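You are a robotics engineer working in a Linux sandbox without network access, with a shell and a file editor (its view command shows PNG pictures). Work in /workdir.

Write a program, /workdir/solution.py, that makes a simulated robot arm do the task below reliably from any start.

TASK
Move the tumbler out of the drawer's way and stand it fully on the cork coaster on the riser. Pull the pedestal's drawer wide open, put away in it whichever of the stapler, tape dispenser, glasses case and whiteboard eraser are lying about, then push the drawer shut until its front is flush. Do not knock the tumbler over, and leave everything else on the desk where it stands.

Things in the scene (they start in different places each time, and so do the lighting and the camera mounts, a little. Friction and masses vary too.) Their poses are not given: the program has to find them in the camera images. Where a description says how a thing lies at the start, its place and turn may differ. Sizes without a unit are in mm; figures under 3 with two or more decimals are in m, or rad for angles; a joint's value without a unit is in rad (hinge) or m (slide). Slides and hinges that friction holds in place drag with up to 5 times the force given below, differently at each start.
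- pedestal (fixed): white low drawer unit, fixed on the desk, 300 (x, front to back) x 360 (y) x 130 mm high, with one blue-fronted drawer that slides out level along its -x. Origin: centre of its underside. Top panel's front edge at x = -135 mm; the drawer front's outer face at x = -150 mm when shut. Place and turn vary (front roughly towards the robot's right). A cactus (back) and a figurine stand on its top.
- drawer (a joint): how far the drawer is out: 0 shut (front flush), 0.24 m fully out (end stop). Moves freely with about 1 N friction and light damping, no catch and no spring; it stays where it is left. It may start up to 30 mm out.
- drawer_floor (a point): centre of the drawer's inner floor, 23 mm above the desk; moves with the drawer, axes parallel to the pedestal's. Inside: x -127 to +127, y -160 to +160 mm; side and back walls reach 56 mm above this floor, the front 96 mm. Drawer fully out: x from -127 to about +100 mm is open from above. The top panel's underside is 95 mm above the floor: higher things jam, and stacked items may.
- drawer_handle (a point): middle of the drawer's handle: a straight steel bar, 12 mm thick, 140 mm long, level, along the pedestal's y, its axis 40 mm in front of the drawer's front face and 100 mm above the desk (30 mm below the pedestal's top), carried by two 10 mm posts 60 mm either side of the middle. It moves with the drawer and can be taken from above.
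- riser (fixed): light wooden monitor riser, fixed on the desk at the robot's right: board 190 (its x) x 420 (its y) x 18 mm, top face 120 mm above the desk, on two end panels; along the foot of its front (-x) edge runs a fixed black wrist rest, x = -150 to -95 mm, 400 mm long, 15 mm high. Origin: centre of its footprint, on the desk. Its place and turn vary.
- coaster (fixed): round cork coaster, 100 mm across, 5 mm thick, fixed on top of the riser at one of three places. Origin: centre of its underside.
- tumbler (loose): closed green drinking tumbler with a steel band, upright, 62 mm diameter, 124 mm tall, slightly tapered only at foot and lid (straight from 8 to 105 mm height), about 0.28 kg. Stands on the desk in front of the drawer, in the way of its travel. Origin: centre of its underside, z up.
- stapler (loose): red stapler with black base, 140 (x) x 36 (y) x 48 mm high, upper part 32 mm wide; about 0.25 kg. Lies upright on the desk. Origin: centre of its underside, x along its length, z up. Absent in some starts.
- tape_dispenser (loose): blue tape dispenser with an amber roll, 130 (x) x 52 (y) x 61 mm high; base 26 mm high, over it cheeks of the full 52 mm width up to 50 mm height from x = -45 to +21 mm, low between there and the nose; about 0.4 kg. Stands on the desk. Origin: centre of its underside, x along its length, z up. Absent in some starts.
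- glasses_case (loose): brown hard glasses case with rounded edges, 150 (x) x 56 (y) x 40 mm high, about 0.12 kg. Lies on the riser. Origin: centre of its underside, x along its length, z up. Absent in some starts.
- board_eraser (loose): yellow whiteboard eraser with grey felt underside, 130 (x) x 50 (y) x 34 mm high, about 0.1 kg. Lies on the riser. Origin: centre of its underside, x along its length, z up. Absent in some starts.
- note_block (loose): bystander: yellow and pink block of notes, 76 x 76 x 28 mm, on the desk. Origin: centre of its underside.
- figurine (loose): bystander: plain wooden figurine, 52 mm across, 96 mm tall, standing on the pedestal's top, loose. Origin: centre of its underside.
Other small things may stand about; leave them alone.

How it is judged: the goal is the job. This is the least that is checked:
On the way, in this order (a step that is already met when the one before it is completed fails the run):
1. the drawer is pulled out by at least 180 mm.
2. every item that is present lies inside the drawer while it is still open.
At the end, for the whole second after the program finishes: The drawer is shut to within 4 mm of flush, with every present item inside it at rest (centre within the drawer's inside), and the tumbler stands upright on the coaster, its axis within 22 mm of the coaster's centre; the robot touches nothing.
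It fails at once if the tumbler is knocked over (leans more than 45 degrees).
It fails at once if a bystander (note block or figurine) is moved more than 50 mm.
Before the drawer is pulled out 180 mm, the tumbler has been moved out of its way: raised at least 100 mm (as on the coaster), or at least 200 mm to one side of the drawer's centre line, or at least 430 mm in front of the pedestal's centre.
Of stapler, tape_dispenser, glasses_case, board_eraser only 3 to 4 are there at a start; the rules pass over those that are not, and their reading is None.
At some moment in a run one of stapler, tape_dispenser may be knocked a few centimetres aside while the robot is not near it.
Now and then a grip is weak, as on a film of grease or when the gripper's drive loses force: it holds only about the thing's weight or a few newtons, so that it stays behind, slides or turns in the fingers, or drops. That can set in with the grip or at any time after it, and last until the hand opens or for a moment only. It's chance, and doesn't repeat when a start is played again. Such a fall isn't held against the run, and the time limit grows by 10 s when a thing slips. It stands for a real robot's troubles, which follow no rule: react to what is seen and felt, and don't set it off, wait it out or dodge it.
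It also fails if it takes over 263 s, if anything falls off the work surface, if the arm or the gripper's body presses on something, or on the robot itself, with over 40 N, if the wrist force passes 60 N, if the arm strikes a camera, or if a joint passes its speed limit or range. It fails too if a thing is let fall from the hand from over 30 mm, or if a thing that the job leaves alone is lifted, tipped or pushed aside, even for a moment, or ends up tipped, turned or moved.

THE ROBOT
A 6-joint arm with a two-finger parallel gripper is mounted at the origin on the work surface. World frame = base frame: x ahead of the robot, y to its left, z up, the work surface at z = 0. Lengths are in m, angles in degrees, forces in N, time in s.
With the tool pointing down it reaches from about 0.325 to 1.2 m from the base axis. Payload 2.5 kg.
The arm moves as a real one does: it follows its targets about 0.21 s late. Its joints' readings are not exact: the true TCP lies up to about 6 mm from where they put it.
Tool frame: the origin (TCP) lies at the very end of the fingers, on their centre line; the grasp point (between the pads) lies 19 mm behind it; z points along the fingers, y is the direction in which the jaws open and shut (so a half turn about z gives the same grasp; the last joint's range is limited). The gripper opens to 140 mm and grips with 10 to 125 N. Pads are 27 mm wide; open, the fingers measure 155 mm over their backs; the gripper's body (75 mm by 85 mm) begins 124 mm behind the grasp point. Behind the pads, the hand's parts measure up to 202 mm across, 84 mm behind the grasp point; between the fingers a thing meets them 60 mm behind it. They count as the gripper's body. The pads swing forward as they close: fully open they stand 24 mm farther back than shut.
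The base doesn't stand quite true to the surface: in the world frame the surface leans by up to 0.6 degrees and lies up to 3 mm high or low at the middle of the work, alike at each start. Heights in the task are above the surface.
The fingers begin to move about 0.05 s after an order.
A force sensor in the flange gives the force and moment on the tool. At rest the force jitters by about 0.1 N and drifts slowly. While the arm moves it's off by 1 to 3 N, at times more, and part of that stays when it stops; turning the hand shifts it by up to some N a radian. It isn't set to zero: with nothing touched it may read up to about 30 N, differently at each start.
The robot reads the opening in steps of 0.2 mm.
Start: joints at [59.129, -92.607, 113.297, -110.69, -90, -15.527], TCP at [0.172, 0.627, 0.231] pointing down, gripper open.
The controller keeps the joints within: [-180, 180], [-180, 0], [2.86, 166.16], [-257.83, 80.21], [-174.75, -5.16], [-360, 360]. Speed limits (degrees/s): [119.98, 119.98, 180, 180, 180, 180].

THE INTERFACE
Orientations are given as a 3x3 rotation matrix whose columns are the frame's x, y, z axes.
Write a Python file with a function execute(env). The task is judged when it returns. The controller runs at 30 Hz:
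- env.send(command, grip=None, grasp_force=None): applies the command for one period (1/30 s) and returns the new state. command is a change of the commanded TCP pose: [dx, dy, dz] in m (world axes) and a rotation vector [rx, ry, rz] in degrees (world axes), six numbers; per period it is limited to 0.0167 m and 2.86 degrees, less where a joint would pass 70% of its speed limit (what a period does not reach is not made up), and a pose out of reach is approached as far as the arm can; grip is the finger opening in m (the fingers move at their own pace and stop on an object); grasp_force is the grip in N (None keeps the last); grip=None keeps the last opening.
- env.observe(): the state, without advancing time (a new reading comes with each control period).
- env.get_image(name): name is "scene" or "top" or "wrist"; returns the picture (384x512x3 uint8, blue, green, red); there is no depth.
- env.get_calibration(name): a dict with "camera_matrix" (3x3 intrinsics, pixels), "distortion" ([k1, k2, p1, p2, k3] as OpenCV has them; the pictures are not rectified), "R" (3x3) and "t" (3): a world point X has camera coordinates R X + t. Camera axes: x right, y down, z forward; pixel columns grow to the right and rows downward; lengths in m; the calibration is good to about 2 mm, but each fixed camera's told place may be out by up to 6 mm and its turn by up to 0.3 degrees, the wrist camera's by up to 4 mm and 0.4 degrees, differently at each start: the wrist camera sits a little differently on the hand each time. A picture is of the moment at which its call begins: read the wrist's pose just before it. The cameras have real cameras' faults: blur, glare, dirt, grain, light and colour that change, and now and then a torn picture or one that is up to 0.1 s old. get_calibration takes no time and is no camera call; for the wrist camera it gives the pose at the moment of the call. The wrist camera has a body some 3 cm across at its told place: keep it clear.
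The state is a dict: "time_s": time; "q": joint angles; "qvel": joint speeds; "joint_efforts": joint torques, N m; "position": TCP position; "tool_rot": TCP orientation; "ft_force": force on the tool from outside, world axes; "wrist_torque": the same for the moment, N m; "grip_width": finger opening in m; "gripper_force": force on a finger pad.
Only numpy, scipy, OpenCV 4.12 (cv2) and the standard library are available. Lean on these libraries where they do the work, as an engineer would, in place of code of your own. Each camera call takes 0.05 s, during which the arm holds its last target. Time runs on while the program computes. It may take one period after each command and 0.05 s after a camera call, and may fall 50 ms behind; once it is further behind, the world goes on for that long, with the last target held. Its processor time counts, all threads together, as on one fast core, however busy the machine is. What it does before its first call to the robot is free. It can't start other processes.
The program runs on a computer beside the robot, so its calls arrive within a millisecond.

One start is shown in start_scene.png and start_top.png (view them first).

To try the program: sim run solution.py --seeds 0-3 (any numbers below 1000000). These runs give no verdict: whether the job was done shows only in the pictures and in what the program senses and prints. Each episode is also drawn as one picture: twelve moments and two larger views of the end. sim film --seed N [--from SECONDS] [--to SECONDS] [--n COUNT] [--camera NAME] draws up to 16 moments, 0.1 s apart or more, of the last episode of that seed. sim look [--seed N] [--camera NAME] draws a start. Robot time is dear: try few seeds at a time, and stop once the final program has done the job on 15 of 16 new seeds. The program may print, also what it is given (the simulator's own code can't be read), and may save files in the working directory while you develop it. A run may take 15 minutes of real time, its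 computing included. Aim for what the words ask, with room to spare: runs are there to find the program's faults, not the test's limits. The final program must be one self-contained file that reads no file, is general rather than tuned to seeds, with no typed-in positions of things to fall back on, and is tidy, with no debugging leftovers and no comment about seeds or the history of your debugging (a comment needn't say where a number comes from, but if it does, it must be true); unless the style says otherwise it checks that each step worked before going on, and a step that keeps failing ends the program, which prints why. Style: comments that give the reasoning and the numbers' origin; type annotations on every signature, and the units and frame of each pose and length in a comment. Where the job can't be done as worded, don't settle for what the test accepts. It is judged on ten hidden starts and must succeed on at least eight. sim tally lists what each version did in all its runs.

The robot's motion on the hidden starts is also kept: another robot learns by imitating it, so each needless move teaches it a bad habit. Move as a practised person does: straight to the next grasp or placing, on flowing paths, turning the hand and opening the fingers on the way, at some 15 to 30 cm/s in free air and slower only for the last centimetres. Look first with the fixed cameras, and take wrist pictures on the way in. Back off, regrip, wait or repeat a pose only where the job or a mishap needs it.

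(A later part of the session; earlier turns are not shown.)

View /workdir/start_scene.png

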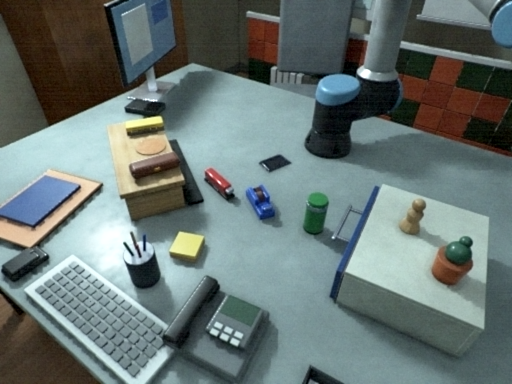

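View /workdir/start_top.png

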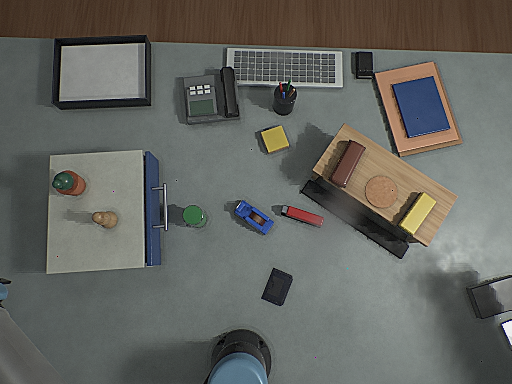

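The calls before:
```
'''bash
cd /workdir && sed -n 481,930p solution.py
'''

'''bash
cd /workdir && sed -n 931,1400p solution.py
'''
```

```text
        self.jolt = np.zeros(3)  # world axes: the force on the tool, less the sensor's drift
        self.opening = self.width
        self.held_width: float | None = None
        self.weak_for = 0        # periods for which the pads have been short of their force
        self.faltered = False    # whether they ever were in this grip, so that the load may have slid
        self.may_stop: Callable[[], bool] = lambda: False  # whether a weak grip can be renewed here
        self.camera_errors = [np.zeros(3), np.zeros(3)]    # top and scene: seen less true position
        self.wrist_error = 0.0                             # the same for the wrist camera, along the hand's y

    @property
    def position(self) -> Array:
        """Measured position of the TCP."""
        return np.linalg.solve(TO_BASE, np.append(self.state["position"], 1.0))[:3]

    @property
    def pose(self) -> Array:
        """Measured pose of the hand."""
        tool_x = np.asarray(self.state["tool_rot"])[:, 0]
        return np.append(self.position, math.atan2(tool_x[1], tool_x[0]))

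    @property
    def width(self) -> float:
        """Measured finger opening."""
        return self.state["grip_width"]

    @property
    def holding(self) -> bool:
        """Whether the thing last gripped still keeps the fingers apart."""
        return self.held_width is not None and self.width > self.held_width - 0.008

    def move(self, pose: Array, speed: float, ramp: int = RAMP, at_once: bool = False) -> None:
        """Queue a straight move to a pose; `at_once` lays it over the moves under way."""
        change = pose - self.goal
        seconds = max(np.linalg.norm(change[:3]) / speed, abs(change[3]) / TURN_RATE)
        if seconds < 1e-4:
            return
        profile = np.convolve(np.ones(math.ceil(seconds / PERIOD)), np.hanning(ramp + 2)[1:-1])
        first = 0 if at_once else max(0, len(self.queue) - min(ramp, self.last_ramp) + 1)
        self.queue = np.pad(self.queue, ((0, max(0, first + profile.size - len(self.queue))), (0, 0)))
        self.queue[first:first + profile.size] += np.outer(profile / profile.sum(), change)
        self.goal, self.last_ramp = pose.copy(), ramp

    def steer(self, pose: Array) -> None:
        """Bend the moves under way so that they end at this pose."""
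        self.move(pose, NEAR, ramp=8, at_once=True)

    def step(self) -> None:
        """Send one period of the queue and read the sensors."""
        self.queue = self.queue[1:]
        target = self.goal - self.queue.sum(axis=0)
        target[:2] *= max(1.0, INNER_REACH / np.linalg.norm(target[:2]))  # bend round the base
        # Stay inside the controller's limits per period, as it drops whatever exceeds them.
        change = target - self.sent
        change /= max(1.0, np.linalg.norm(change[:3]) / 0.0135, abs(change[3]) / 0.045)
        self.sent += change
        self.state = self.env.send([*TO_BASE[:3, :3] @ change[:3], 0.0, 0.0, np.degrees(change[3])],
                                   grip=self.opening, grasp_force=GRIP)
        self.jolt = np.asarray(self.state["ft_force"]) - self.rest_force
        # Follows the drift in about half a second, but never so fast that a contact passes for drift.
        self.rest_force += 0.06 * np.clip(self.jolt, -TOUCH, TOUCH)
        weak = self.holding and self.state["gripper_force"] < 0.75 * GRIP
        self.weak_for = self.weak_for + 1 if weak else 0
        # A lapse may fall between two readings, but the pads come back from it harder than before.
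        self.faltered |= weak or (self.holding and self.state["gripper_force"] > 1.3 * GRIP)

    def run(self, until: Callable[[], bool] = lambda: False) -> bool:
        """Follow the queue until the arm has arrived, or until a condition holds (then True)."""
        settling, at_first = 0, np.linalg.norm(self.jolt)
        while not until():
            if not len(self.queue):
                settling += 1
                if settling > 15 or np.linalg.norm(self.position - self.sent[:3]) < 0.0015:
                    return False
            self.step()
            if self.held_width is not None and not self.holding:
                self.opening, self.held_width = self.held_width + 0.012, None
                if self.sent[2] < self.position[2]:  # do not come down on it
                    self.brake()
                raise Mishap("it slipped out of the fingers")
            if self.weak_for >= 3 and self.may_stop():
                raise Mishap("the grip went weak")
            # Closing pads press a thing onto the desk; that force is no bump, as it does not grow.
            if np.linalg.norm(self.jolt) > max(BUMP, at_first + TOUCH) and not until():
                self.brake()
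                raise Mishap("the hand bumped into something")
        return True

    def halt(self) -> None:
        """Drop the queued moves; the arm's own lag smooths the stop."""
        self.queue, self.goal = self.queue[:0], self.sent.copy()

    def brake(self) -> None:
        """Stop short: take the target, which runs ahead, back to the arm, and ease any contact."""
        self.halt()
        self.goal[:3] = self.position + 0.0004 * self.jolt / max(np.linalg.norm(self.jolt), TOUCH)
        for _ in range(3):
            self.step()

    def set_fingers(self, opening: float) -> None:
        """Drive the fingers to an opening and wait until they get there or stall."""
        self.opening, widths = opening, []
        while len(widths) < 40 and abs(self.width - opening) > 0.002:
            self.step()
            widths.append(self.width)
            if len(widths) > 3 and np.ptp(widths[-3:]) < 0.0005:
                break

    def grip(self, width: float) -> None:
        """Close on something that should be `width` across."""
        self.set_fingers(0.0)
        if abs(self.width - width) > 0.018:  # a thing taken for upright may be lying on its side
            raise Mishap(f"the fingers closed to {self.width * 1000:.0f} mm, not {width * 1000:.0f} mm")
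        self.held_width, self.faltered = self.width, False

    def release(self, opening: float) -> None:
        """Let go, opening the fingers this far."""
        self.held_width = None
        self.set_fingers(opening)

    def fixed_views(self, frames: int = 1) -> list[View]:
        """Top and scene views; the median of several frames removes tears and grain."""
        views = []
        for name, error in zip(("top", "scene"), self.camera_errors):
            images = [self.env.get_image(name) for _ in range(frames)]
            image = np.median(images, axis=0).astype(np.uint8) if frames > 1 else images[0]
            views.append(View(image, self.env.get_calibration(name)))
            views[-1].allow_for(error)
        return views

    def wrist_view(self, load: Thing | None = None) -> View:
        """A wrist view, less what the hand and its load (pose in the hand's frame) cover."""
        self.state = self.env.observe()
        pose, calibration = self.pose, self.env.get_calibration("wrist")
        view = View(self.env.get_image("wrist"), calibration)
        view.allow_for(turn(pose[3])[:, 1] * self.wrist_error)
        for side in (-1, 1):  # pad and links, sized to cover them in the pictures
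            finger = shifted(pose, y=side * (self.width / 2 + 0.004))
            view.hide(to_world(finger, box(0.022, 0.008, 0.003, 0.07)))
            view.hide(np.vstack([to_world(shifted(finger, y=side * 0.014), box(0.024, 0.034, 0.075, 0.09)),
                                 to_world(shifted(pose, y=side * 0.04), box(0.03, 0.07, 0.15, 0.17))]))
        view.hide(to_world(pose, box(0.03, 0.085, 0.14, 0.17)))
        if load:
            view.hide(to_world(shifted(pose, *load.pose), load.kind.hull))
        return view


# ---------------------------------------------------------------- the desk

# The drawer, from the task's figures, in the frame of its blue front: x runs into the pedestal.
HANDLE_X, HANDLE_Z, BAR = -0.0475, 0.100, 0.012  # the bar's axis and its thickness
FLOOR_X, FLOOR_Z = 0.1345, 0.023  # centre of the inner floor
INSIDE = (0.254, 0.320, 0.095)    # the floor's length and width, and the height over it
PANEL_X = 0.150                   # centre of the top panel when the drawer is shut
FULL_PULL = 0.232                 # 8 mm short of the end stop, so that the pull never strikes it
WIDE_OPEN = 0.200                 # an item that allows less than this is moved aside first
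LEAST_PULL = 0.186                # the task's 180 mm and a margin
HANDLE_OPENING = 0.038            # centres a finger in the 34 mm between bar and front
HEADROOM = 0.030                  # kept over and beside things in passing; covers the rounded corners
ROW_GAP, LEAST_GAP = 0.021, 0.015  # between items in the drawer: a 7.5 mm finger and room for error
WALL_GAP = 0.008                  # more beside a wall, which does not give way as an item does
LET_GO = 0.008                    # the fingers open by this much to leave an item


class Desk:
    """What is where, and what follows from that for the hand."""

    def __init__(self, views: Sequence[View]) -> None:
        """Find everything in the top and scene views."""
        self.first_views = views
        # The riser is sought all over the desk's right half and the pedestal all over its left.
        self.riser = self.need(RISER, np.array([0.55, -0.35, 0.0]), 0.35)
        self.riser.pose = facing(self.riser.pose, math.atan2(self.riser.pose[1], self.riser.pose[0]))
        self.front = self.need(FRONT, np.array([0.55, 0.3, 0.0]), 0.35)
        # The pedestal hides most of the front from the scene camera, so the top view settles it.
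        self.front.pose = fit_front(views[0], facing(self.front.pose, np.pi / 2), 0.02)[0]
        self.out = 0.015  # how far the drawer is out: the middle of its starting range, until measured
        self.out = self.drawer_out(views[0], self.front.pose)
        self.tumbler = self.need(TUMBLER, shifted(self.front.pose, -0.16), 0.2,
                                 lambda points: np.abs(to_local(self.front.pose, points)[:, 1]) < 0.17)
        self.notes = locate(views, NOTES, np.array([0.6, 0.0, 0.0]), 0.35, self.on_desk)[0]
        board = at_height(self.riser.pose, RISER.size[2])
        self.items = self.present((CASE, ERASER), board, 0.2, partial(self.on_riser, margin=0.035))
        self.coaster = self.find_coaster(board)
        for view, thing in product(views, (self.notes, self.riser)):
            view.hide(to_world(thing.pose, thing.kind.hull))  # in warm light, parts of these look red
        self.items += self.present((STAPLER, TAPE), np.array([0.5, -0.1, 0.0]), 0.45,
                                   lambda points: self.on_desk(points) & ~self.on_riser(points, -0.03))
        self.stored: list[Thing] = []  # items pass to this list as they are put away
        self.askew: list[Thing] = []   # those of the stored that are not where the hand laid them
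        self.clutter = self.map_clutter()

    # Seeing.

    def need(self, kind: Kind, centre: Array, radius: float, allowed: Region | None = None) -> Thing:
        """Locate a thing that has to be there."""
        thing, rating = locate(self.first_views, kind, centre, radius, allowed)
        if rating < kind.faintest:
            raise Mishap(f"the {kind.name} is not to be seen")
        return thing

    def present(self, kinds: Sequence[Kind], centre: Array, radius: float, allowed: Region) -> list[Thing]:
        """Locate those of these kinds that are there."""
        finds = [locate(self.first_views, kind, centre, radius, allowed) for kind in kinds]
        return [thing for thing, rating in finds if rating > thing.kind.faintest]

    def find_coaster(self, board: Array) -> Thing:
        """Find the coaster on the riser, given the pose of the board's top."""
        for view, item in product(self.first_views, self.items):
            view.hide(to_world(item.pose, item.kind.hull))
        xs, ys = (np.arange(-s, s, 0.004) for s in np.subtract(RISER.size[:2], COASTER.size[0]) / 2)
        centres = to_world(board, list(product(xs, ys, [0.0])))
        top, scene = (rim_votes(view, COASTER, centres).reshape(xs.size, ys.size) for view in self.first_views)
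        # The slanting scene view may be 12 mm out, so its votes count that far about.
        votes = top + 0.3 * scene + 0.7 * cv2.dilate(scene, np.ones((7, 7)))
        if votes.max() < 0.6:
            raise Mishap("the coaster is not to be seen")
        return Thing(COASTER, np.append(centres[np.argmax(votes)], 0.0))

    def map_clutter(self) -> Array:
        """Mask of the edges in the first top view that may belong to things the task does not name."""
        top = self.first_views[0]
        shade = cv2.GaussianBlur(top.log.mean(axis=2), (0, 0), 1.2)
        edges = (cv2.morphologyEx(shade, cv2.MORPH_GRADIENT, np.ones((3, 3))) > 0.12).astype(np.uint8)
        for known in map(solid, (self.tumbler, *self.items)):
            # Their shadows reach about as far as they are high.
            cv2.fillConvexPoly(edges, top.cover(corners(known._replace(radius=known.radius + 0.04))), 0)
        return edges

    def drawer_out(self, view: View, front: Array) -> float:
        """How far the drawer is out, from the top panel's edge and the front's pose in the same view."""
        panel = fit([view], Thing(PANEL, shifted(front, PANEL_X + self.out)), 0.02)[0]
        return float(to_local(front, to_world(panel, (-PANEL.size[0] / 2, 0, 0)))[0] - FRONT.size[0] / 2)

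    def note_drawer(self, seen: Array, view: View) -> None:
        """Take in the front's pose as seen in a view; only its travel along the slide counts."""
        self.slide_to(-to_local(self.front_at(0.0), seen[:3])[0])
        if self.out < 0.05:  # so narrow a gap is measured within the picture, free of the camera's errors
            self.out = self.drawer_out(view, seen)

    def find_drawer(self, view: View) -> None:
        """Find the drawer's front anywhere along its travel."""
        fronts = [blue_part(view, self.front_at(out)) for out in np.arange(0.0, 0.245, 0.004)]
        pose, share = fit([view], max(fronts, key=partial(contrast, view)))
        if share > 0.4:
            self.note_drawer(pose, view)

    def note_knocks(self, views: Sequence[View], items: Iterable[Thing]) -> bool:
        """Look for items close to where they were; returns whether one has moved."""
        moved = False
        for item in items:
            found, rating = locate(views, item.kind, item.pose, 0.08)
            # Up to 14 mm may be the cameras' disagreement or a late picture.
            if rating > max(1.5 * item.kind.faintest, 0.07) and displacement(item, found.pose) > 0.014:
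                item.pose, moved = facing(found.pose, item.pose[3]), True
                if item in self.stored and item not in self.askew:
                    self.askew.append(item)
        return moved

    def find_fallen(self, views: Sequence[View], thing: Thing, near: Array) -> None:
        """Find a thing anew about a point, whichever way up; the first view is the wrist's."""
        for view, other in product(views, (self.tumbler, self.notes, self.front)):
            if other is not thing:  # their colours are like the items'
                view.hide(to_world(other.pose, other.kind.hull))
        ways_up = [[thing.kind]]
        if thing is not self.tumbler:
            ways_up[0] += rolled(thing.kind)
        if thing.kind is ERASER:
            ways_up.append([FELT_UP])  # faint and easily mistaken, so tried only if no yellow shows
        for kinds in ways_up:
            finds = [locate(views[:1], kind, at_height(near, level), 0.22, region)
                     for kind, (level, region) in product(kinds, self.levels())]
            # One view hardly tells how it lies or whether it is on top of something; all three do.
            # The plainest reading is kept unless another fits clearly better.
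            rated = []
            for (found, _), lift in product(sorted(finds, key=lambda find: -find[1])[:3], (0.0, 0.02, 0.04)):
                raised, rating = judge(views, Thing(found.kind, shifted(found.pose, z=lift)), together=True)
                if fit(views[:1], raised)[1] > 0.6:
                    rated.append((rating * (0.75 if lift else 1.0) * (1.0 if found.kind is kinds[0] else 0.9), raised))
            rating, best = max(rated, key=lambda pair: pair[0], default=(0.0, thing))
            if rating > kinds[0].faintest / 2:
                thing.kind, thing.pose = best.kind, best.pose
                return
        raise Mishap(f"the {thing.kind.name} is not to be seen")

    # Regions.

    def on_riser(self, points: Array, margin: float = 0.0) -> Array:
        """Which points lie over the riser's board, at least `margin` from its edges."""
        limits = np.divide(RISER.size[:2], 2) - margin
        return np.all(np.abs(to_local(self.riser.pose, points)[:, :2]) < limits, axis=1)

    def in_drawer(self, points: Array) -> Array:
        """Which points lie over the drawer's floor."""
        floor = shifted(self.front.pose, FLOOR_X)
        return np.all(np.abs(to_local(floor, points)[:, :2]) < np.divide(INSIDE[:2], 2), axis=1)

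    def on_desk(self, points: Array) -> Array:
        """Which points lie over the open desk."""
        x, y, _ = to_local(self.front.pose, points).T
        return ~self.on_riser(points) & ((x < -0.02) | (np.abs(y) > 0.19))

    def levels(self) -> list[tuple[float, Region]]:
        """Height and extent of each surface that a thing may rest on."""
        return [(0.0, self.on_desk), (RISER.size[2], self.on_riser), (FLOOR_Z, self.in_drawer)]

    def is_bare(self, there: Solid) -> bool:
        """Whether the desk under a solid, and a finger's room about it, was free of unnamed things."""
        footprint = self.first_views[0].cover(corners(there._replace(high=0.0, radius=there.radius + 0.02)))
        return cv2.countNonZero(cv2.fillConvexPoly(np.zeros_like(self.clutter), footprint, 1) & self.clutter) < 5

    def is_inside(self, item: Thing) -> bool:
        """Whether an item lies wholly within the drawer and low enough for it to shut."""
        return bool(self.in_drawer(to_world(item.pose, 0.95 * item.kind.hull)).all()
                    and solid(item).high < FLOOR_Z + INSIDE[2] - 0.015)

    # Room to move.

    def front_at(self, out: float) -> Array:
        """Pose of the drawer's front when the drawer is `out`."""
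        return shifted(self.front.pose, self.out - out)

    def slide_to(self, out: float) -> None:
        """Note that the drawer is now `out`."""
        self.front.pose, self.out = self.front_at(out), out

    def drawer_face(self, out: float) -> list[Solid]:
        """The front and the handle when the drawer is `out`."""
        front = self.front_at(out)
        return [solid(Thing(FRONT, front)),
                block(shifted(front, HANDLE_X / 2), BAR - HANDLE_X, 0.14, HANDLE_Z - BAR / 2, HANDLE_Z + BAR / 2)]

    def panel(self) -> Solid:
        """The pedestal without its drawer."""
        return solid(Thing(PANEL, shifted(self.front_at(0.0), PANEL_X)))

    def standing(self, but: Sequence[Thing | None] = ()) -> list[Solid]:
        """The riser with its wrist rest, and the loose things but for some."""
        loose = [thing for thing in (self.tumbler, self.notes, *self.items, *self.stored) if thing not in but]
        return [solid(self.riser), block(shifted(self.riser.pose, -0.1225), 0.055, 0.4, 0.0, 0.015),
                *map(solid, loose)]

    def obstacles(self, but: Thing | None = None, out: float | None = None) -> list[Solid]:
        """All that the hand must miss, with the drawer as it is or `out`."""
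        out = self.out if out is None else out
        walls = [block(shifted(self.front_at(out), FLOOR_X, side * (INSIDE[1] / 2 + 0.004)),
                       INSIDE[0], 0.008, 0.0, FLOOR_Z + 0.056) for side in (-1, 1)]
        # The figurine and the cactus are not located: the top counts as full but for its front strip.
        ornaments = block(shifted(self.front_at(0.0), PANEL_X + 0.025), PANEL.size[0] - 0.05, PANEL.size[1], 0.0, 0.245)
        return [*self.standing([but]), *self.drawer_face(out), *walls, self.panel(), ornaments]

    def grasp(self, thing: Thing) -> tuple[Array, float]:
        """Pose of the hand that takes a thing, and the opening to come down with."""
        width = thing.kind.size[1]
        if thing is self.tumbler:
            # As deep as may be: the lid stays 15 mm short of the hand, which begins 79 mm behind
            # the TCP. The jaws open along the handle unless a neighbour is in the way of that.
            options = [np.append(thing.pose[:3] + (0.0, 0.0, 0.06), self.front.pose[3] + np.radians(angle))
                       for angle in sorted(range(-90, 90, 15), key=abs)]
            enough = 0.03
        else:
            # Across the middle, which is best against turning, unless there is no room there. Beside
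            # a tall item the fingertips stay over the 15 mm wrist rest; a low one needs a deeper grip.
            # Of the two ways round, take the one that needs least turning for what comes next.
            heading = self.front.pose[3] - (np.pi if self.out > 0.1 else np.pi / 2)
            middle = shifted(facing(thing.pose, heading), z=0.019 if thing.kind.size[2] > 0.045 else 0.009)
            options = [shifted(middle, x, z=z) for z in (0.0, 0.011) for x in (0.0, -0.015, 0.015, -0.035, 0.035)]
            enough = 0.012
        obstacles = self.obstacles(thing)
        rooms = np.array([clearance(hand(pose, width), obstacles) for pose in options])
        best = np.argmax(np.minimum(rooms, enough))
        if rooms[best] < 0.002:
            raise Mishap(f"there is no room for the fingers beside the {thing.kind.name}")
        # The room is shared evenly between the inside and the outside of each finger.
        return options[best], width + float(np.clip(rooms[best], 0.01, 0.04))

    def free_pull(self, items: Sequence[Thing]) -> float:
        """How far the drawer can come out with 12 mm to spare, leaving room to take these items."""
        keep_off = self.standing(but=[*self.items, *self.stored])
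        for item in items:
            keep_off += [solid(item), *hand(item.pose, item.kind.size[1] + 0.02)[:2]]
        keep_off = [s for s in keep_off if s.low < FRONT.size[2]]
        standing = self.standing()
        for out in np.arange(FULL_PULL, 0.0, -0.004):
            pulling = hand(handle_grasp(self.front_at(out)), HANDLE_OPENING)
            if min(clearance(self.drawer_face(out), keep_off), clearance(pulling, standing)) > 0.012:
                return float(out)
        return 0.0

    def landing(self, thing: Thing, pose: Array) -> float | None:
        """Height of the surface under a thing held at `pose`, if there is room to set it down there."""
        for level, region in self.levels()[:2]:  # over the drawer it is about to be set down anyway
            below = Thing(thing.kind, at_height(pose, level))
            parts = [solid(below), *hand(below.pose, thing.kind.size[1] + 0.015)]
            if (region(corners(parts[0])).all() and (level > 0 or self.is_bare(parts[0]))
                    and clearance(parts, [s for s in self.obstacles(thing) if s.high > level]) > 0.006):
                return level
        return None

    def parking_place(self, item: Thing) -> Array:
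        """The pose nearest to an item in which it is on bare desk and clear of the open drawer."""
        obstacles = self.obstacles(item, FULL_PULL)
        front = self.front_at(FULL_PULL)
        steps = np.arange(-0.45, 0.451, 0.015)
        for dx, dy in sorted(product(steps, steps), key=lambda step: math.hypot(*step)):
            pose = item.pose + (dx, dy, 0.0, 0.0)
            if math.hypot(*pose[:2]) > INNER_REACH + 0.03 and to_local(front, pose[:3])[0] < -0.05:
                parts = [solid(Thing(item.kind, pose)), *hand(shifted(pose, z=0.019), item.kind.size[1] + 0.02)[:3]]
                if clearance(parts, obstacles) > 0.015 and self.is_bare(parts[0]):
                    return pose
        raise StepFailed(f"the {item.kind.name} blocks the drawer and there is no room to set it aside")

    def share_drawer(self, first: Thing) -> tuple[float, float]:
        """Share the drawer's free lanes among the items to come, so that the least gap is largest.

        Returns that gap, and the y (front's frame) of the near side of the lane for `first`.
        """
        taken = sorted((y.min(), y.max()) for y in
                       (to_local(self.front.pose, corners(solid(item)))[:, 1] for item in self.stored))
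        side = INSIDE[1] / 2 - WALL_GAP
        lows, highs = np.reshape([-side, *np.ravel(taken), side], (-1, 2)).T
        widths = [first.kind.size[1], *(item.kind.size[1] for item in self.items if item is not first)]
        options = []
        for lanes in product(range(len(lows)), repeat=len(widths)):
            count = np.bincount(lanes, minlength=len(lows))
            gaps = (highs - lows - np.bincount(lanes, widths, len(lows))) / (count + 1)
            options.append((gaps[count > 0].min(), highs[lanes[0]]))
        return max(options)

    @property
    def pushed_in(self) -> bool:
        """Whether the drawer has been pushed in so far that the longest item would barely pass."""
        return self.out < CASE.size[0] + 0.025

    def has_room(self, first: Thing) -> bool:
        """Whether this item and those after it fit beside what is in the drawer."""
        return not self.pushed_in and self.share_drawer(first)[0] >= LEAST_GAP

    def leaves_room(self, item: Thing) -> bool:
        """Whether the other items fit in the drawer if this one stays there as it lies."""
        trial = copy.copy(self)
        trial.items, trial.stored = [other for other in self.items if other is not item], [*self.stored, item]
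        return not trial.items or trial.has_room(trial.items[0])

    def drawer_place(self, item: Thing) -> Array:
        """Pose for an item in the drawer: lengthwise, in a row that starts at the near wall."""
        length, width, _ = item.kind.size
        gap, side = self.share_drawer(item)
        gap = min(gap, ROW_GAP if len(self.items) > 1 else 2 * ROW_GAP)  # the last may use what is spare
        # 35 mm behind the front, or midway between front and top panel if that is nearer.
        x = FRONT.size[0] / 2 + min(self.out / 2, length / 2 + 0.035)
```

```text
        return shifted(self.front.pose, x, side - gap - width / 2, FLOOR_Z, -np.pi)


def knockable(items: Iterable[Thing]) -> list[Thing]:
    """Those of the items that, the task says, may be knocked aside."""
    return [item for item in items if item.kind.name in (STAPLER.name, TAPE.name)]


def handle_grasp(front: Array) -> Array:
    """Pose of the hand that takes the handle from above, jaws across the bar, given the front's pose."""
    return shifted(front, HANDLE_X, z=HANDLE_Z - 0.017, yaw=-np.pi / 2)


# ---------------------------------------------------------------- the job

TRIES = 5


class Job:
    """The steps of the task. Each checks its result and raises Mishap if it needs repeating."""

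    def __init__(self, env: Any) -> None:
        self.robot = Robot(env)
        self.load: Thing | None = None  # what is in the hand, its pose in the hand's frame
        self.taken_at = np.zeros(4)     # pose of the hand as it gripped the load
        self.seated = 0.0               # the load's `end_offset` at that moment
        self.desk: Desk

    def run(self) -> None:
        """Do the whole task."""
        self.attempt("look over the desk", self.survey)
        desk = self.desk
        self.attempt("stand the tumbler on the coaster", self.move_tumbler, desk.tumbler)
        self.attempt("open the drawer", self.open_drawer, desk.front)
        while desk.items:
            if desk.pushed_in:
                self.attempt("open the drawer again", self.open_drawer, desk.front)
            # The riser's items first, nearest first: from the handle they need the least turn of the hand.
            item = min(desk.items, key=lambda t: (-t.pose[2], np.linalg.norm(t.pose[:2] - self.robot.goal[:2])))
            if not desk.has_room(item):
                if not desk.askew:
                    raise StepFailed(f"there is no room left in the drawer for the {item.kind.name}")
                item = desk.askew.pop()  # it takes up the others' room: lay it straight first
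                desk.stored.remove(item)
                desk.items.append(item)
            self.attempt(f"put away the {item.kind.name}", partial(self.put_away, item), item)
        self.attempt("shut the drawer", self.shut_drawer, desk.front)
        self.robot.run()

    def attempt(self, what: str, step: Callable[[], None], thing: Thing | None = None) -> None:
        """Do a step; after a mishap, recover the thing it handles and do it again."""
        for tried in range(TRIES):
            try:
                if tried and thing:
                    self.recover(thing)
                return step()
            except Mishap as mishap:
                print(f"While trying to {what}: {mishap}.")
                self.robot.halt()
        raise StepFailed(f"could not {what} in {TRIES} tries")

    # The steps.

    def survey(self) -> None:
        """Find everything with the fixed cameras."""
        self.desk = Desk(self.robot.fixed_views(3))
        print("To put away:", ", ".join(item.kind.name for item in self.desk.items))
        if len(self.desk.items) < 3:
            print("There should be at least three items; one may be hidden from the cameras.")

    def move_tumbler(self) -> None:
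        """Carry the tumbler to the coaster."""
        robot, desk, tumbler = self.robot, self.desk, self.desk.tumbler

        def place() -> Array:
            """The top of the coaster, with the hand already turned for the handle."""
            return np.append(desk.coaster.pose[:3] + (0, 0, COASTER.size[2]), handle_grasp(desk.front.pose)[3])

        if not self.load:
            seen_first = Thing(TUMBLER, tumbler.pose)
            view = self.reach_for(tumbler)
            self.take(tumbler)
            if not np.any(robot.camera_errors):
                self.align_cameras(view, seen_first)
        if robot.position[2] < self.taken_at[2] + 0.02:
            # A fall would topple it, so see that it comes along before it is far off the desk.
            robot.run(lambda: robot.position[2] > self.taken_at[2] + 0.018)
            if self.sag() > 0.007:
                robot.faltered = True
                raise Mishap("it slides in the fingers")
        self.close_in(self.holding_at(place()), 0.07, tumbler)
        with suppress(Mishap):  # in glare the cork may not show; the fixed cameras' figure will then do
            desk.coaster.pose = self.sight(desk.coaster, frames=3)[0]
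        robot.steer(self.holding_at(place()))
        self.set_down(tumbler, place()[2], 3 * LET_GO)
        if np.linalg.norm(tumbler.pose[:2] - desk.coaster.pose[:2]) > (COASTER.size[0] - TUMBLER.size[0]) / 2:
            raise Mishap("it does not stand fully on the coaster")

    def open_drawer(self) -> None:
        """Clear the drawer's way and pull it as far out as there is room for."""
        robot, desk = self.robot, self.desk
        if desk.free_pull([]) < LEAST_PULL:
            raise StepFailed("something that must stay where it is blocks the drawer")
        for item in desk.items:
            if desk.free_pull([item]) < min(WIDE_OPEN, desk.free_pull([])):
                self.attempt(f"move the {item.kind.name} aside", partial(self.park, item), item)
        self.take_handle()
        out = desk.free_pull(desk.items)
        if out < LEAST_PULL:
            raise Mishap("an item has got into its way")
        desk.slide_to(out)
        robot.move(handle_grasp(desk.front.pose), 0.17)
        robot.run()
        self.leave_handle()
        if desk.out < max(out - 0.015, LEAST_PULL - 0.003):
            raise Mishap(f"it came out by only {desk.out * 1000:.0f} mm")

    def park(self, item: Thing) -> None:
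        """Set an item down out of the drawer's way."""
        place = self.desk.parking_place(item)
        self.pick(item)
        self.close_in(self.holding_at(facing(place, self.robot.goal[3])), 0.035, item)
        self.set_down(item, 0.0, LET_GO)

    def put_away(self, item: Thing) -> None:
        """Lay an item in the drawer, or leave it for later if a mishap there has taken its room."""
        desk = self.desk
        if desk.pushed_in and not self.load:
            return
        if self.load or not (desk.is_inside(item) and desk.leaves_room(item)):  # it may have fallen in
            self.pick(item)
            if not self.carry_to_drawer(item):
                self.put_back(item)
                return
            self.set_down(item, FLOOR_Z, LET_GO)
            if not desk.is_inside(item):
                raise Mishap("it does not lie inside the drawer")
        desk.items.remove(item)
        desk.stored.append(item)

    def carry_to_drawer(self, item: Thing) -> bool:
        """Bring the held item over its place and start down; False if there is no room for it."""
        robot, desk = self.robot, self.desk
        for _ in range(TRIES):
            if not desk.has_room(item):
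                return False
            self.close_in(self.holding_at(desk.drawer_place(item)), 0.11, item)
            # A last look: has the drawer been pushed, or an item knocked to where a finger will come down?
            view = robot.wrist_view(self.load)
            front, share = fit_front(view, desk.front.pose, 0.04)
            pushed = share > 0.6 and displacement(desk.front, front) > 0.016
            if not pushed and not desk.note_knocks([view], knockable(desk.stored)):
                return True
            robot.brake()
            views = [robot.wrist_view(self.load), *robot.fixed_views()]
            desk.find_drawer(views[0])
            if pushed:
                desk.front.pose = fit_front(views[0], desk.front.pose, 0.005)[0]
            desk.note_knocks(views, desk.stored)
        raise Mishap("things in the drawer keep moving")

    def put_back(self, item: Thing) -> None:
        """Return the held item to where it was taken from."""
        robot, back = self.robot, shifted(self.taken_at, *self.load.pose)
        robot.halt()
        if np.linalg.norm(robot.goal[:2] - self.taken_at[:2]) > 0.005:
            self.close_in(self.holding_at(back), 0.035, item)
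        self.set_down(item, back[2], LET_GO)

    def shut_drawer(self) -> None:
        """Push the drawer in until it is felt to stop, and see that no gap is left."""
        robot, desk = self.robot, self.desk
        self.take_handle()
        inward = turn(desk.front.pose[3])[:, 0]
        robot.move(handle_grasp(desk.front_at(0.008)), 0.16)
        robot.move(handle_grasp(desk.front_at(-0.012)), CREEP, ramp=6)
        # Getting the laden drawer going takes force too, so the stop is felt for only near the end.
        robot.run(lambda: np.linalg.norm(robot.position - robot.goal[:3]) < 0.04)
        robot.run(lambda: -robot.jolt @ inward > 10.0)  # twice the most that the slide drags
        robot.brake()
        desk.slide_to(HANDLE_X - to_local(desk.front_at(0.0), robot.position)[0])
        self.leave_handle()
        if desk.out > 0.0035:
            raise Mishap(f"it is still {desk.out * 1000:.0f} mm out")

    # Looking on the way.

    def sight(self, thing: Thing, radius: float = 0.0, frames: int = 5) -> tuple[Array, View]:
        """A thing's pose by the wrist camera, sought within `radius`, and the view that gave it.

        Pictures are taken without stopping until two agree, which a torn or late one does not.
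        """
        model = Thing(LID, thing.pose) if thing.kind is TUMBLER else thing  # from above only its lid is sharp
        poses = []
        for _ in range(frames):
            view = self.robot.wrist_view(self.load)
            pose, share = fit([view], model, 0.015)
            if radius and share < 0.8:
                rough = Thing(model.kind, facing(search(view, model.kind, model.pose, radius, None), model.pose[3]))
                pose, share = max((pose, share), fit([view], rough, 0.015), key=lambda result: result[1])
            # The desk may not fill this picture, so the colour is only compared with what lies beside it.
            edge = contrast(view, Thing(replace(model.kind, limits=(-1.0, 1.0)), pose))
            if share > 0.4 and edge > model.kind.faintest / 3:
                if any(np.linalg.norm(pose[:2] - other[:2]) < 0.004 for other in poses):
                    return pose, view
                poses.append(pose)
            self.robot.step()
            self.robot.step()
        raise Mishap(f"the {thing.kind.name} is not where it should be")

    def look_at_load(self, expected: float) -> float:
        """The load's `end_offset` by the wrist camera."""
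        view = self.robot.wrist_view()
        return end_offset(view, Thing(self.load.kind, shifted(self.robot.pose, *self.load.pose)), expected)

    def sag(self) -> float:
        """How far the load has slid or turned since it was taken; a greasy grip slides unfelt.

        The camera sees the far end at a slant of about 2 in 3, so that end seems to
        move along by two thirds of what it sinks, or rises as the near end sinks.
        """
        return 1.5 * abs(self.look_at_load(self.seated) - self.seated)

    def align_cameras(self, view: View, tumbler_at_first: Thing) -> None:
        """Measure the cameras' errors on the tumbler just gripped, given a wrist view from over it."""
        robot, desk = self.robot, self.desk
        # The pads have centred it, so whatever it seems to be off centre is the wrist camera's error.
        lid, share = fit([robot.wrist_view()], Thing(LID, desk.tumbler.pose))
        if share > 0.5:
            robot.wrist_error = float(to_local(robot.pose, lid[:3])[1])
        error = turn(robot.pose[3])[:, 1] * robot.wrist_error
        view.allow_for(error)
        stood_at = desk.tumbler.pose[:3] - error
        robot.camera_errors = [fit([first], Thing(LID, tumbler_at_first.pose))[0][:3] - stood_at
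                               for first in desk.first_views]
        for thing in (desk.riser, desk.notes, *desk.items):  # found in both fixed views
            thing.pose[:3] -= np.mean(robot.camera_errors, axis=0)
        for thing in (desk.coaster, desk.front):  # found mainly in the top view
            thing.pose[:3] -= robot.camera_errors[0]
        # From over the tumbler both ends of the drawer's front show, which they do not from over the handle.
        pose, share = fit_front(view, desk.front.pose, 0.015)
        if share > 0.4:
            desk.front.pose = pose

    def watch_for_knocks(self, items: Sequence[Thing]) -> None:
        """Check on items with the fixed cameras; done while the arm waits for the fingers anyway."""
        if knockable(items):
            self.robot.step()  # sets the fingers going
            views = self.robot.fixed_views()
            if self.desk.note_knocks(views, knockable(items)):
                self.desk.note_knocks(views, items)  # it may have pushed the others

    # Moves that the steps share.

    def travel(self, target: Array, but: Thing | None = None) -> None:
        """Queue the lowest straight crossing to over the pose `target`, ending no lower than it."""
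        robot, start = self.robot, self.robot.goal
        obstacles = self.desk.obstacles(but)
        shares = np.linspace(0, 1, 2 + int(np.linalg.norm(target[:2] - start[:2]) / 0.03))
        needs = np.zeros(len(shares))  # least height of the TCP at each share of the way
        for i, share in enumerate(shares):
            pose = at_height(start + share * (target - start), 0.0)
            parts = hand(pose, robot.width if self.load else 0.1)[:3]
            if self.load:
                parts.append(solid(Thing(self.load.kind, shifted(pose, *self.load.pose))))
            needs[i] = max((b.high + HEADROOM - a.low for a, b in product(parts, obstacles)
                            if side_gap(a, b) < HEADROOM), default=0.0)
        needs[0], needs[-1] = max(needs[0], start[2]), max(needs[-1], target[2])
        # Of the sloping lines that clear all of these, take the one that is lowest on average.
        firsts = np.linspace(needs[0], needs.max(), 12)
        lasts = np.max((needs[1:] - firsts[:, None] * (1 - shares[1:])) / shares[1:], axis=1)
        best = np.argmin(np.where(lasts < needs.max() + 0.005, firsts + lasts, np.inf))
        speed = CARRY if self.load else FAST
        robot.move(at_height(start, firsts[best]), speed)
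        robot.move(at_height(target, lasts[best]), speed)

    def close_in(self, target: Array, height: float, but: Thing | None = None,
                 opening: float | None = None) -> None:
        """Cross to `height` over the pose `target`, setting the fingers on the way, and start down.

        Returns as the crossing ends, which is the time for pictures: the camera then
        moves along its line of sight, so a late picture hardly shifts what lies below.
        """
        robot, leaving = self.robot, self.robot.goal[2]
        self.travel(shifted(target, z=height), but)
        robot.move(shifted(target, z=height), FAST)
        robot.move(target, NEAR)
        if opening is not None:
            # Not before the fingers are up and clear of what they last let go of.
            robot.run(lambda: robot.position[2] > leaving - 0.015)
            robot.opening = opening
        robot.run(lambda: np.linalg.norm(robot.position[:2] - target[:2]) < 0.01
                  and abs(robot.sent[3] - target[3]) < 0.01 and robot.position[2] < target[2] + height + 0.02)

    def reach_for(self, thing: Thing) -> View:
        """Bring the open fingers down about a thing; returns the wrist view that guided them."""
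        robot = self.robot
        planned, opening = self.desk.grasp(thing)
        self.close_in(planned, solid(thing).high + 0.11 - planned[2], opening=opening)
        expected = Thing(thing.kind, thing.pose)
        thing.pose, view = self.sight(thing, 0.07)
        if thing is self.desk.tumbler:
            thing.pose[3] = expected.pose[3]  # it is round
            grasp = np.append(thing.pose[:2], planned[2:])
        else:
            grasp, robot.opening = self.desk.grasp(thing)
        if displacement(expected, thing.pose) > 0.018:  # too far to make up on the way down
            robot.halt()
            self.close_in(grasp, robot.goal[2] - grasp[2])
        robot.steer(grasp)
        robot.run()
        return view

    def pick(self, item: Thing) -> None:
        """Take an item, unless it is in the hand already."""
        if not self.load:
            self.reach_for(item)
            self.robot.opening = 0.0
            self.watch_for_knocks(self.desk.stored)
            self.take(item)

    def take(self, thing: Thing) -> None:
        """Close on the thing between the fingers and start to lift it."""
        robot, desk = self.robot, self.desk
        robot.grip(thing.kind.size[1])
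        robot.may_stop = lambda: self.regrip_pose(thing) is not None
        self.taken_at = robot.goal.copy()
        x, _, z = to_local(robot.goal, thing.pose[:3])
        self.load = Thing(thing.kind, np.array([x, 0.0, z, 0.0]))  # the jaws centre and align it
        self.seated = self.look_at_load(0.0)
        # One end may lie under the handle or the top panel: then it is drawn out as it starts to rise.
        overhang = desk.panel() if desk.in_drawer(thing.pose[None, :3])[0] else desk.drawer_face(desk.out)[1]
        short = 0.015 - side_gap(solid(thing), overhang)
        if short > 0 and solid(thing).high < HANDLE_Z:
            outward = -turn(desk.front.pose[3])[:2, 0]
            robot.move(robot.goal + (*outward * short, 0.017, 0.0), NEAR, ramp=8)
        # Straight up by the depth of the grip, so that a thing that stays behind is not dragged over.
        robot.move(at_height(robot.goal, max(robot.goal[2] + HEADROOM, solid(thing).high + 0.02)), CARRY)

    def holding_at(self, place: Array) -> Array:
        """Pose of the hand that holds the load 8 mm over the pose `place`, from where it creeps."""
        return shifted(place, *((0.0, 0.0, 0.008) - self.load.pose[:3]))

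    def set_down(self, thing: Thing, level: float, spread: float) -> None:
        """Lower the load onto the surface at height `level`, open by `spread`, and see where it is."""
        robot = self.robot
        robot.may_stop = lambda: False
        standing = level - self.load.pose[2]  # height of the TCP when the load stands on the surface
        lowest = at_height(robot.goal, standing - 0.005)  # the fingertips are still clear of it
        could_slide = 0.8 * (thing.kind.size[2] + self.load.pose[2])  # most of the grip's depth
        robot.move(lowest, CREEP, ramp=6)
        robot.run(lambda: robot.sent[2] < standing + could_slide + 0.01)
        robot.faltered |= self.sag() > 0.0065
        robot.run(lambda: robot.jolt[2] > TOUCH or (robot.faltered and robot.sent[2] < standing + could_slide))
        if robot.jolt[2] <= TOUCH:  # it may hang lower than it was taken, so creep from here
            robot.halt()
            robot.move(lowest, CREEP, ramp=6)
            robot.run(lambda: robot.jolt[2] > TOUCH)
        robot.brake()
        if robot.position[2] > standing + could_slide:
            raise Mishap("it came down on something")
        thing.pose, self.load = at_height(shifted(robot.goal, *self.load.pose), level), None
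        robot.opening, robot.held_width = robot.width + spread, None
        self.watch_for_knocks([item for item in self.desk.items if item is not thing])
        robot.release(robot.opening)
        robot.move(at_height(robot.goal, max(solid(thing).high, FLOOR_Z + TAPE.size[2]) + HEADROOM), FAST)
        robot.run(lambda: robot.position[2] > standing + 0.005)
        seen = self.sight(thing)[0]
        if thing.kind is TUMBLER or displacement(thing, seen) > 0.008:  # else the hand knows it better
            thing.pose = seen

    def take_handle(self) -> None:
        """Close the fingers about the drawer's handle from above."""
        robot, desk = self.robot, self.desk
        self.close_in(handle_grasp(desk.front.pose), 0.14, opening=HANDLE_OPENING)
        desk.note_drawer(*self.sight(desk.front))
        robot.steer(handle_grasp(desk.front.pose))
        robot.run()
        # A millimetre of play: the arm's path is never quite parallel to the slide, and a clamped bar binds.
        robot.set_fingers(BAR + 0.001)
        self.watch_for_knocks(desk.items)

    def leave_handle(self) -> None:
        """Let go of the handle, and measure on the way up how far the drawer is out."""
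        robot, desk = self.robot, self.desk
        robot.release(HANDLE_OPENING)
        robot.move(at_height(robot.goal, PANEL.size[2] + HEADROOM), NEAR)
        robot.run(lambda: robot.position[2] > HANDLE_Z - 0.012)
        desk.note_drawer(*self.sight(desk.front))

    # After a mishap.

    def regrip_pose(self, thing: Thing) -> Array | None:
        """Pose of the hand, about below it, in which the load can be stood down; None if there is no room."""
        here = self.robot.sent
        if np.linalg.norm(here[:2] - self.taken_at[:2]) < 0.005:
            return self.taken_at
        level = self.desk.landing(thing, shifted(here, *self.load.pose))
        return None if level is None else at_height(here, level - self.load.pose[2])

    def recover(self, thing: Thing) -> None:
        """Get back to where a step can start again: with a good grip, or knowing where the thing is."""
        robot, desk = self.robot, self.desk
        if robot.holding:
            down = self.regrip_pose(thing) if robot.faltered else None
            if down is None:
                robot.move(shifted(robot.goal, z=HEADROOM), NEAR)
                robot.run()
                self.watch_for_knocks(desk.stored)
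                return
            robot.may_stop = lambda: False
            if down is self.taken_at:
                robot.brake()
            # Briskly to just over where it will touch: it may be sliding still, or held fast again.
            robot.steer(at_height(down, min(robot.position[2], down[2] + self.sag() + 0.008)))
            robot.move(down, CREEP, ramp=6)
            if robot.run(lambda: robot.jolt[2] > TOUCH):
                robot.brake()
            thing.pose, self.load = shifted(down, *self.load.pose), None
            robot.release(robot.width + 0.012)
            robot.move(down, NEAR)
            robot.run()
            self.take(thing)
            return
        self.load = None
        robot.release(HANDLE_OPENING if thing is desk.front else max(robot.opening, thing.kind.size[1] + 0.012))
        # From this height the wrist camera sees all about, the more so with the fingers spread.
        robot.move(at_height(robot.goal, max(robot.goal[2], 0.28)), FAST)
        robot.run(lambda: robot.position[2] > 0.25)
        robot.opening = 0.11
        robot.run()
        views = [robot.wrist_view(), *robot.fixed_views(3)]
        if thing is desk.front or np.linalg.norm(robot.goal[:2] - desk.front.pose[:2]) < 0.2:
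            desk.find_drawer(views[0])  # a falling thing may have pushed it
        if thing is not desk.front:
            desk.note_knocks(views, [item for item in desk.items + desk.stored if item is not thing])
            desk.find_fallen(views, thing, robot.goal)


def execute(env: Any) -> None:
    """Do the task, or stop and say why it cannot be finished."""
    cv2.setNumThreads(1)  # all threads' time is charged, so more of them only cost
    try:
        Job(env).run()
        print("Done.")
    except StepFailed as reason:
        print(f"Stopped: {reason}.")
```

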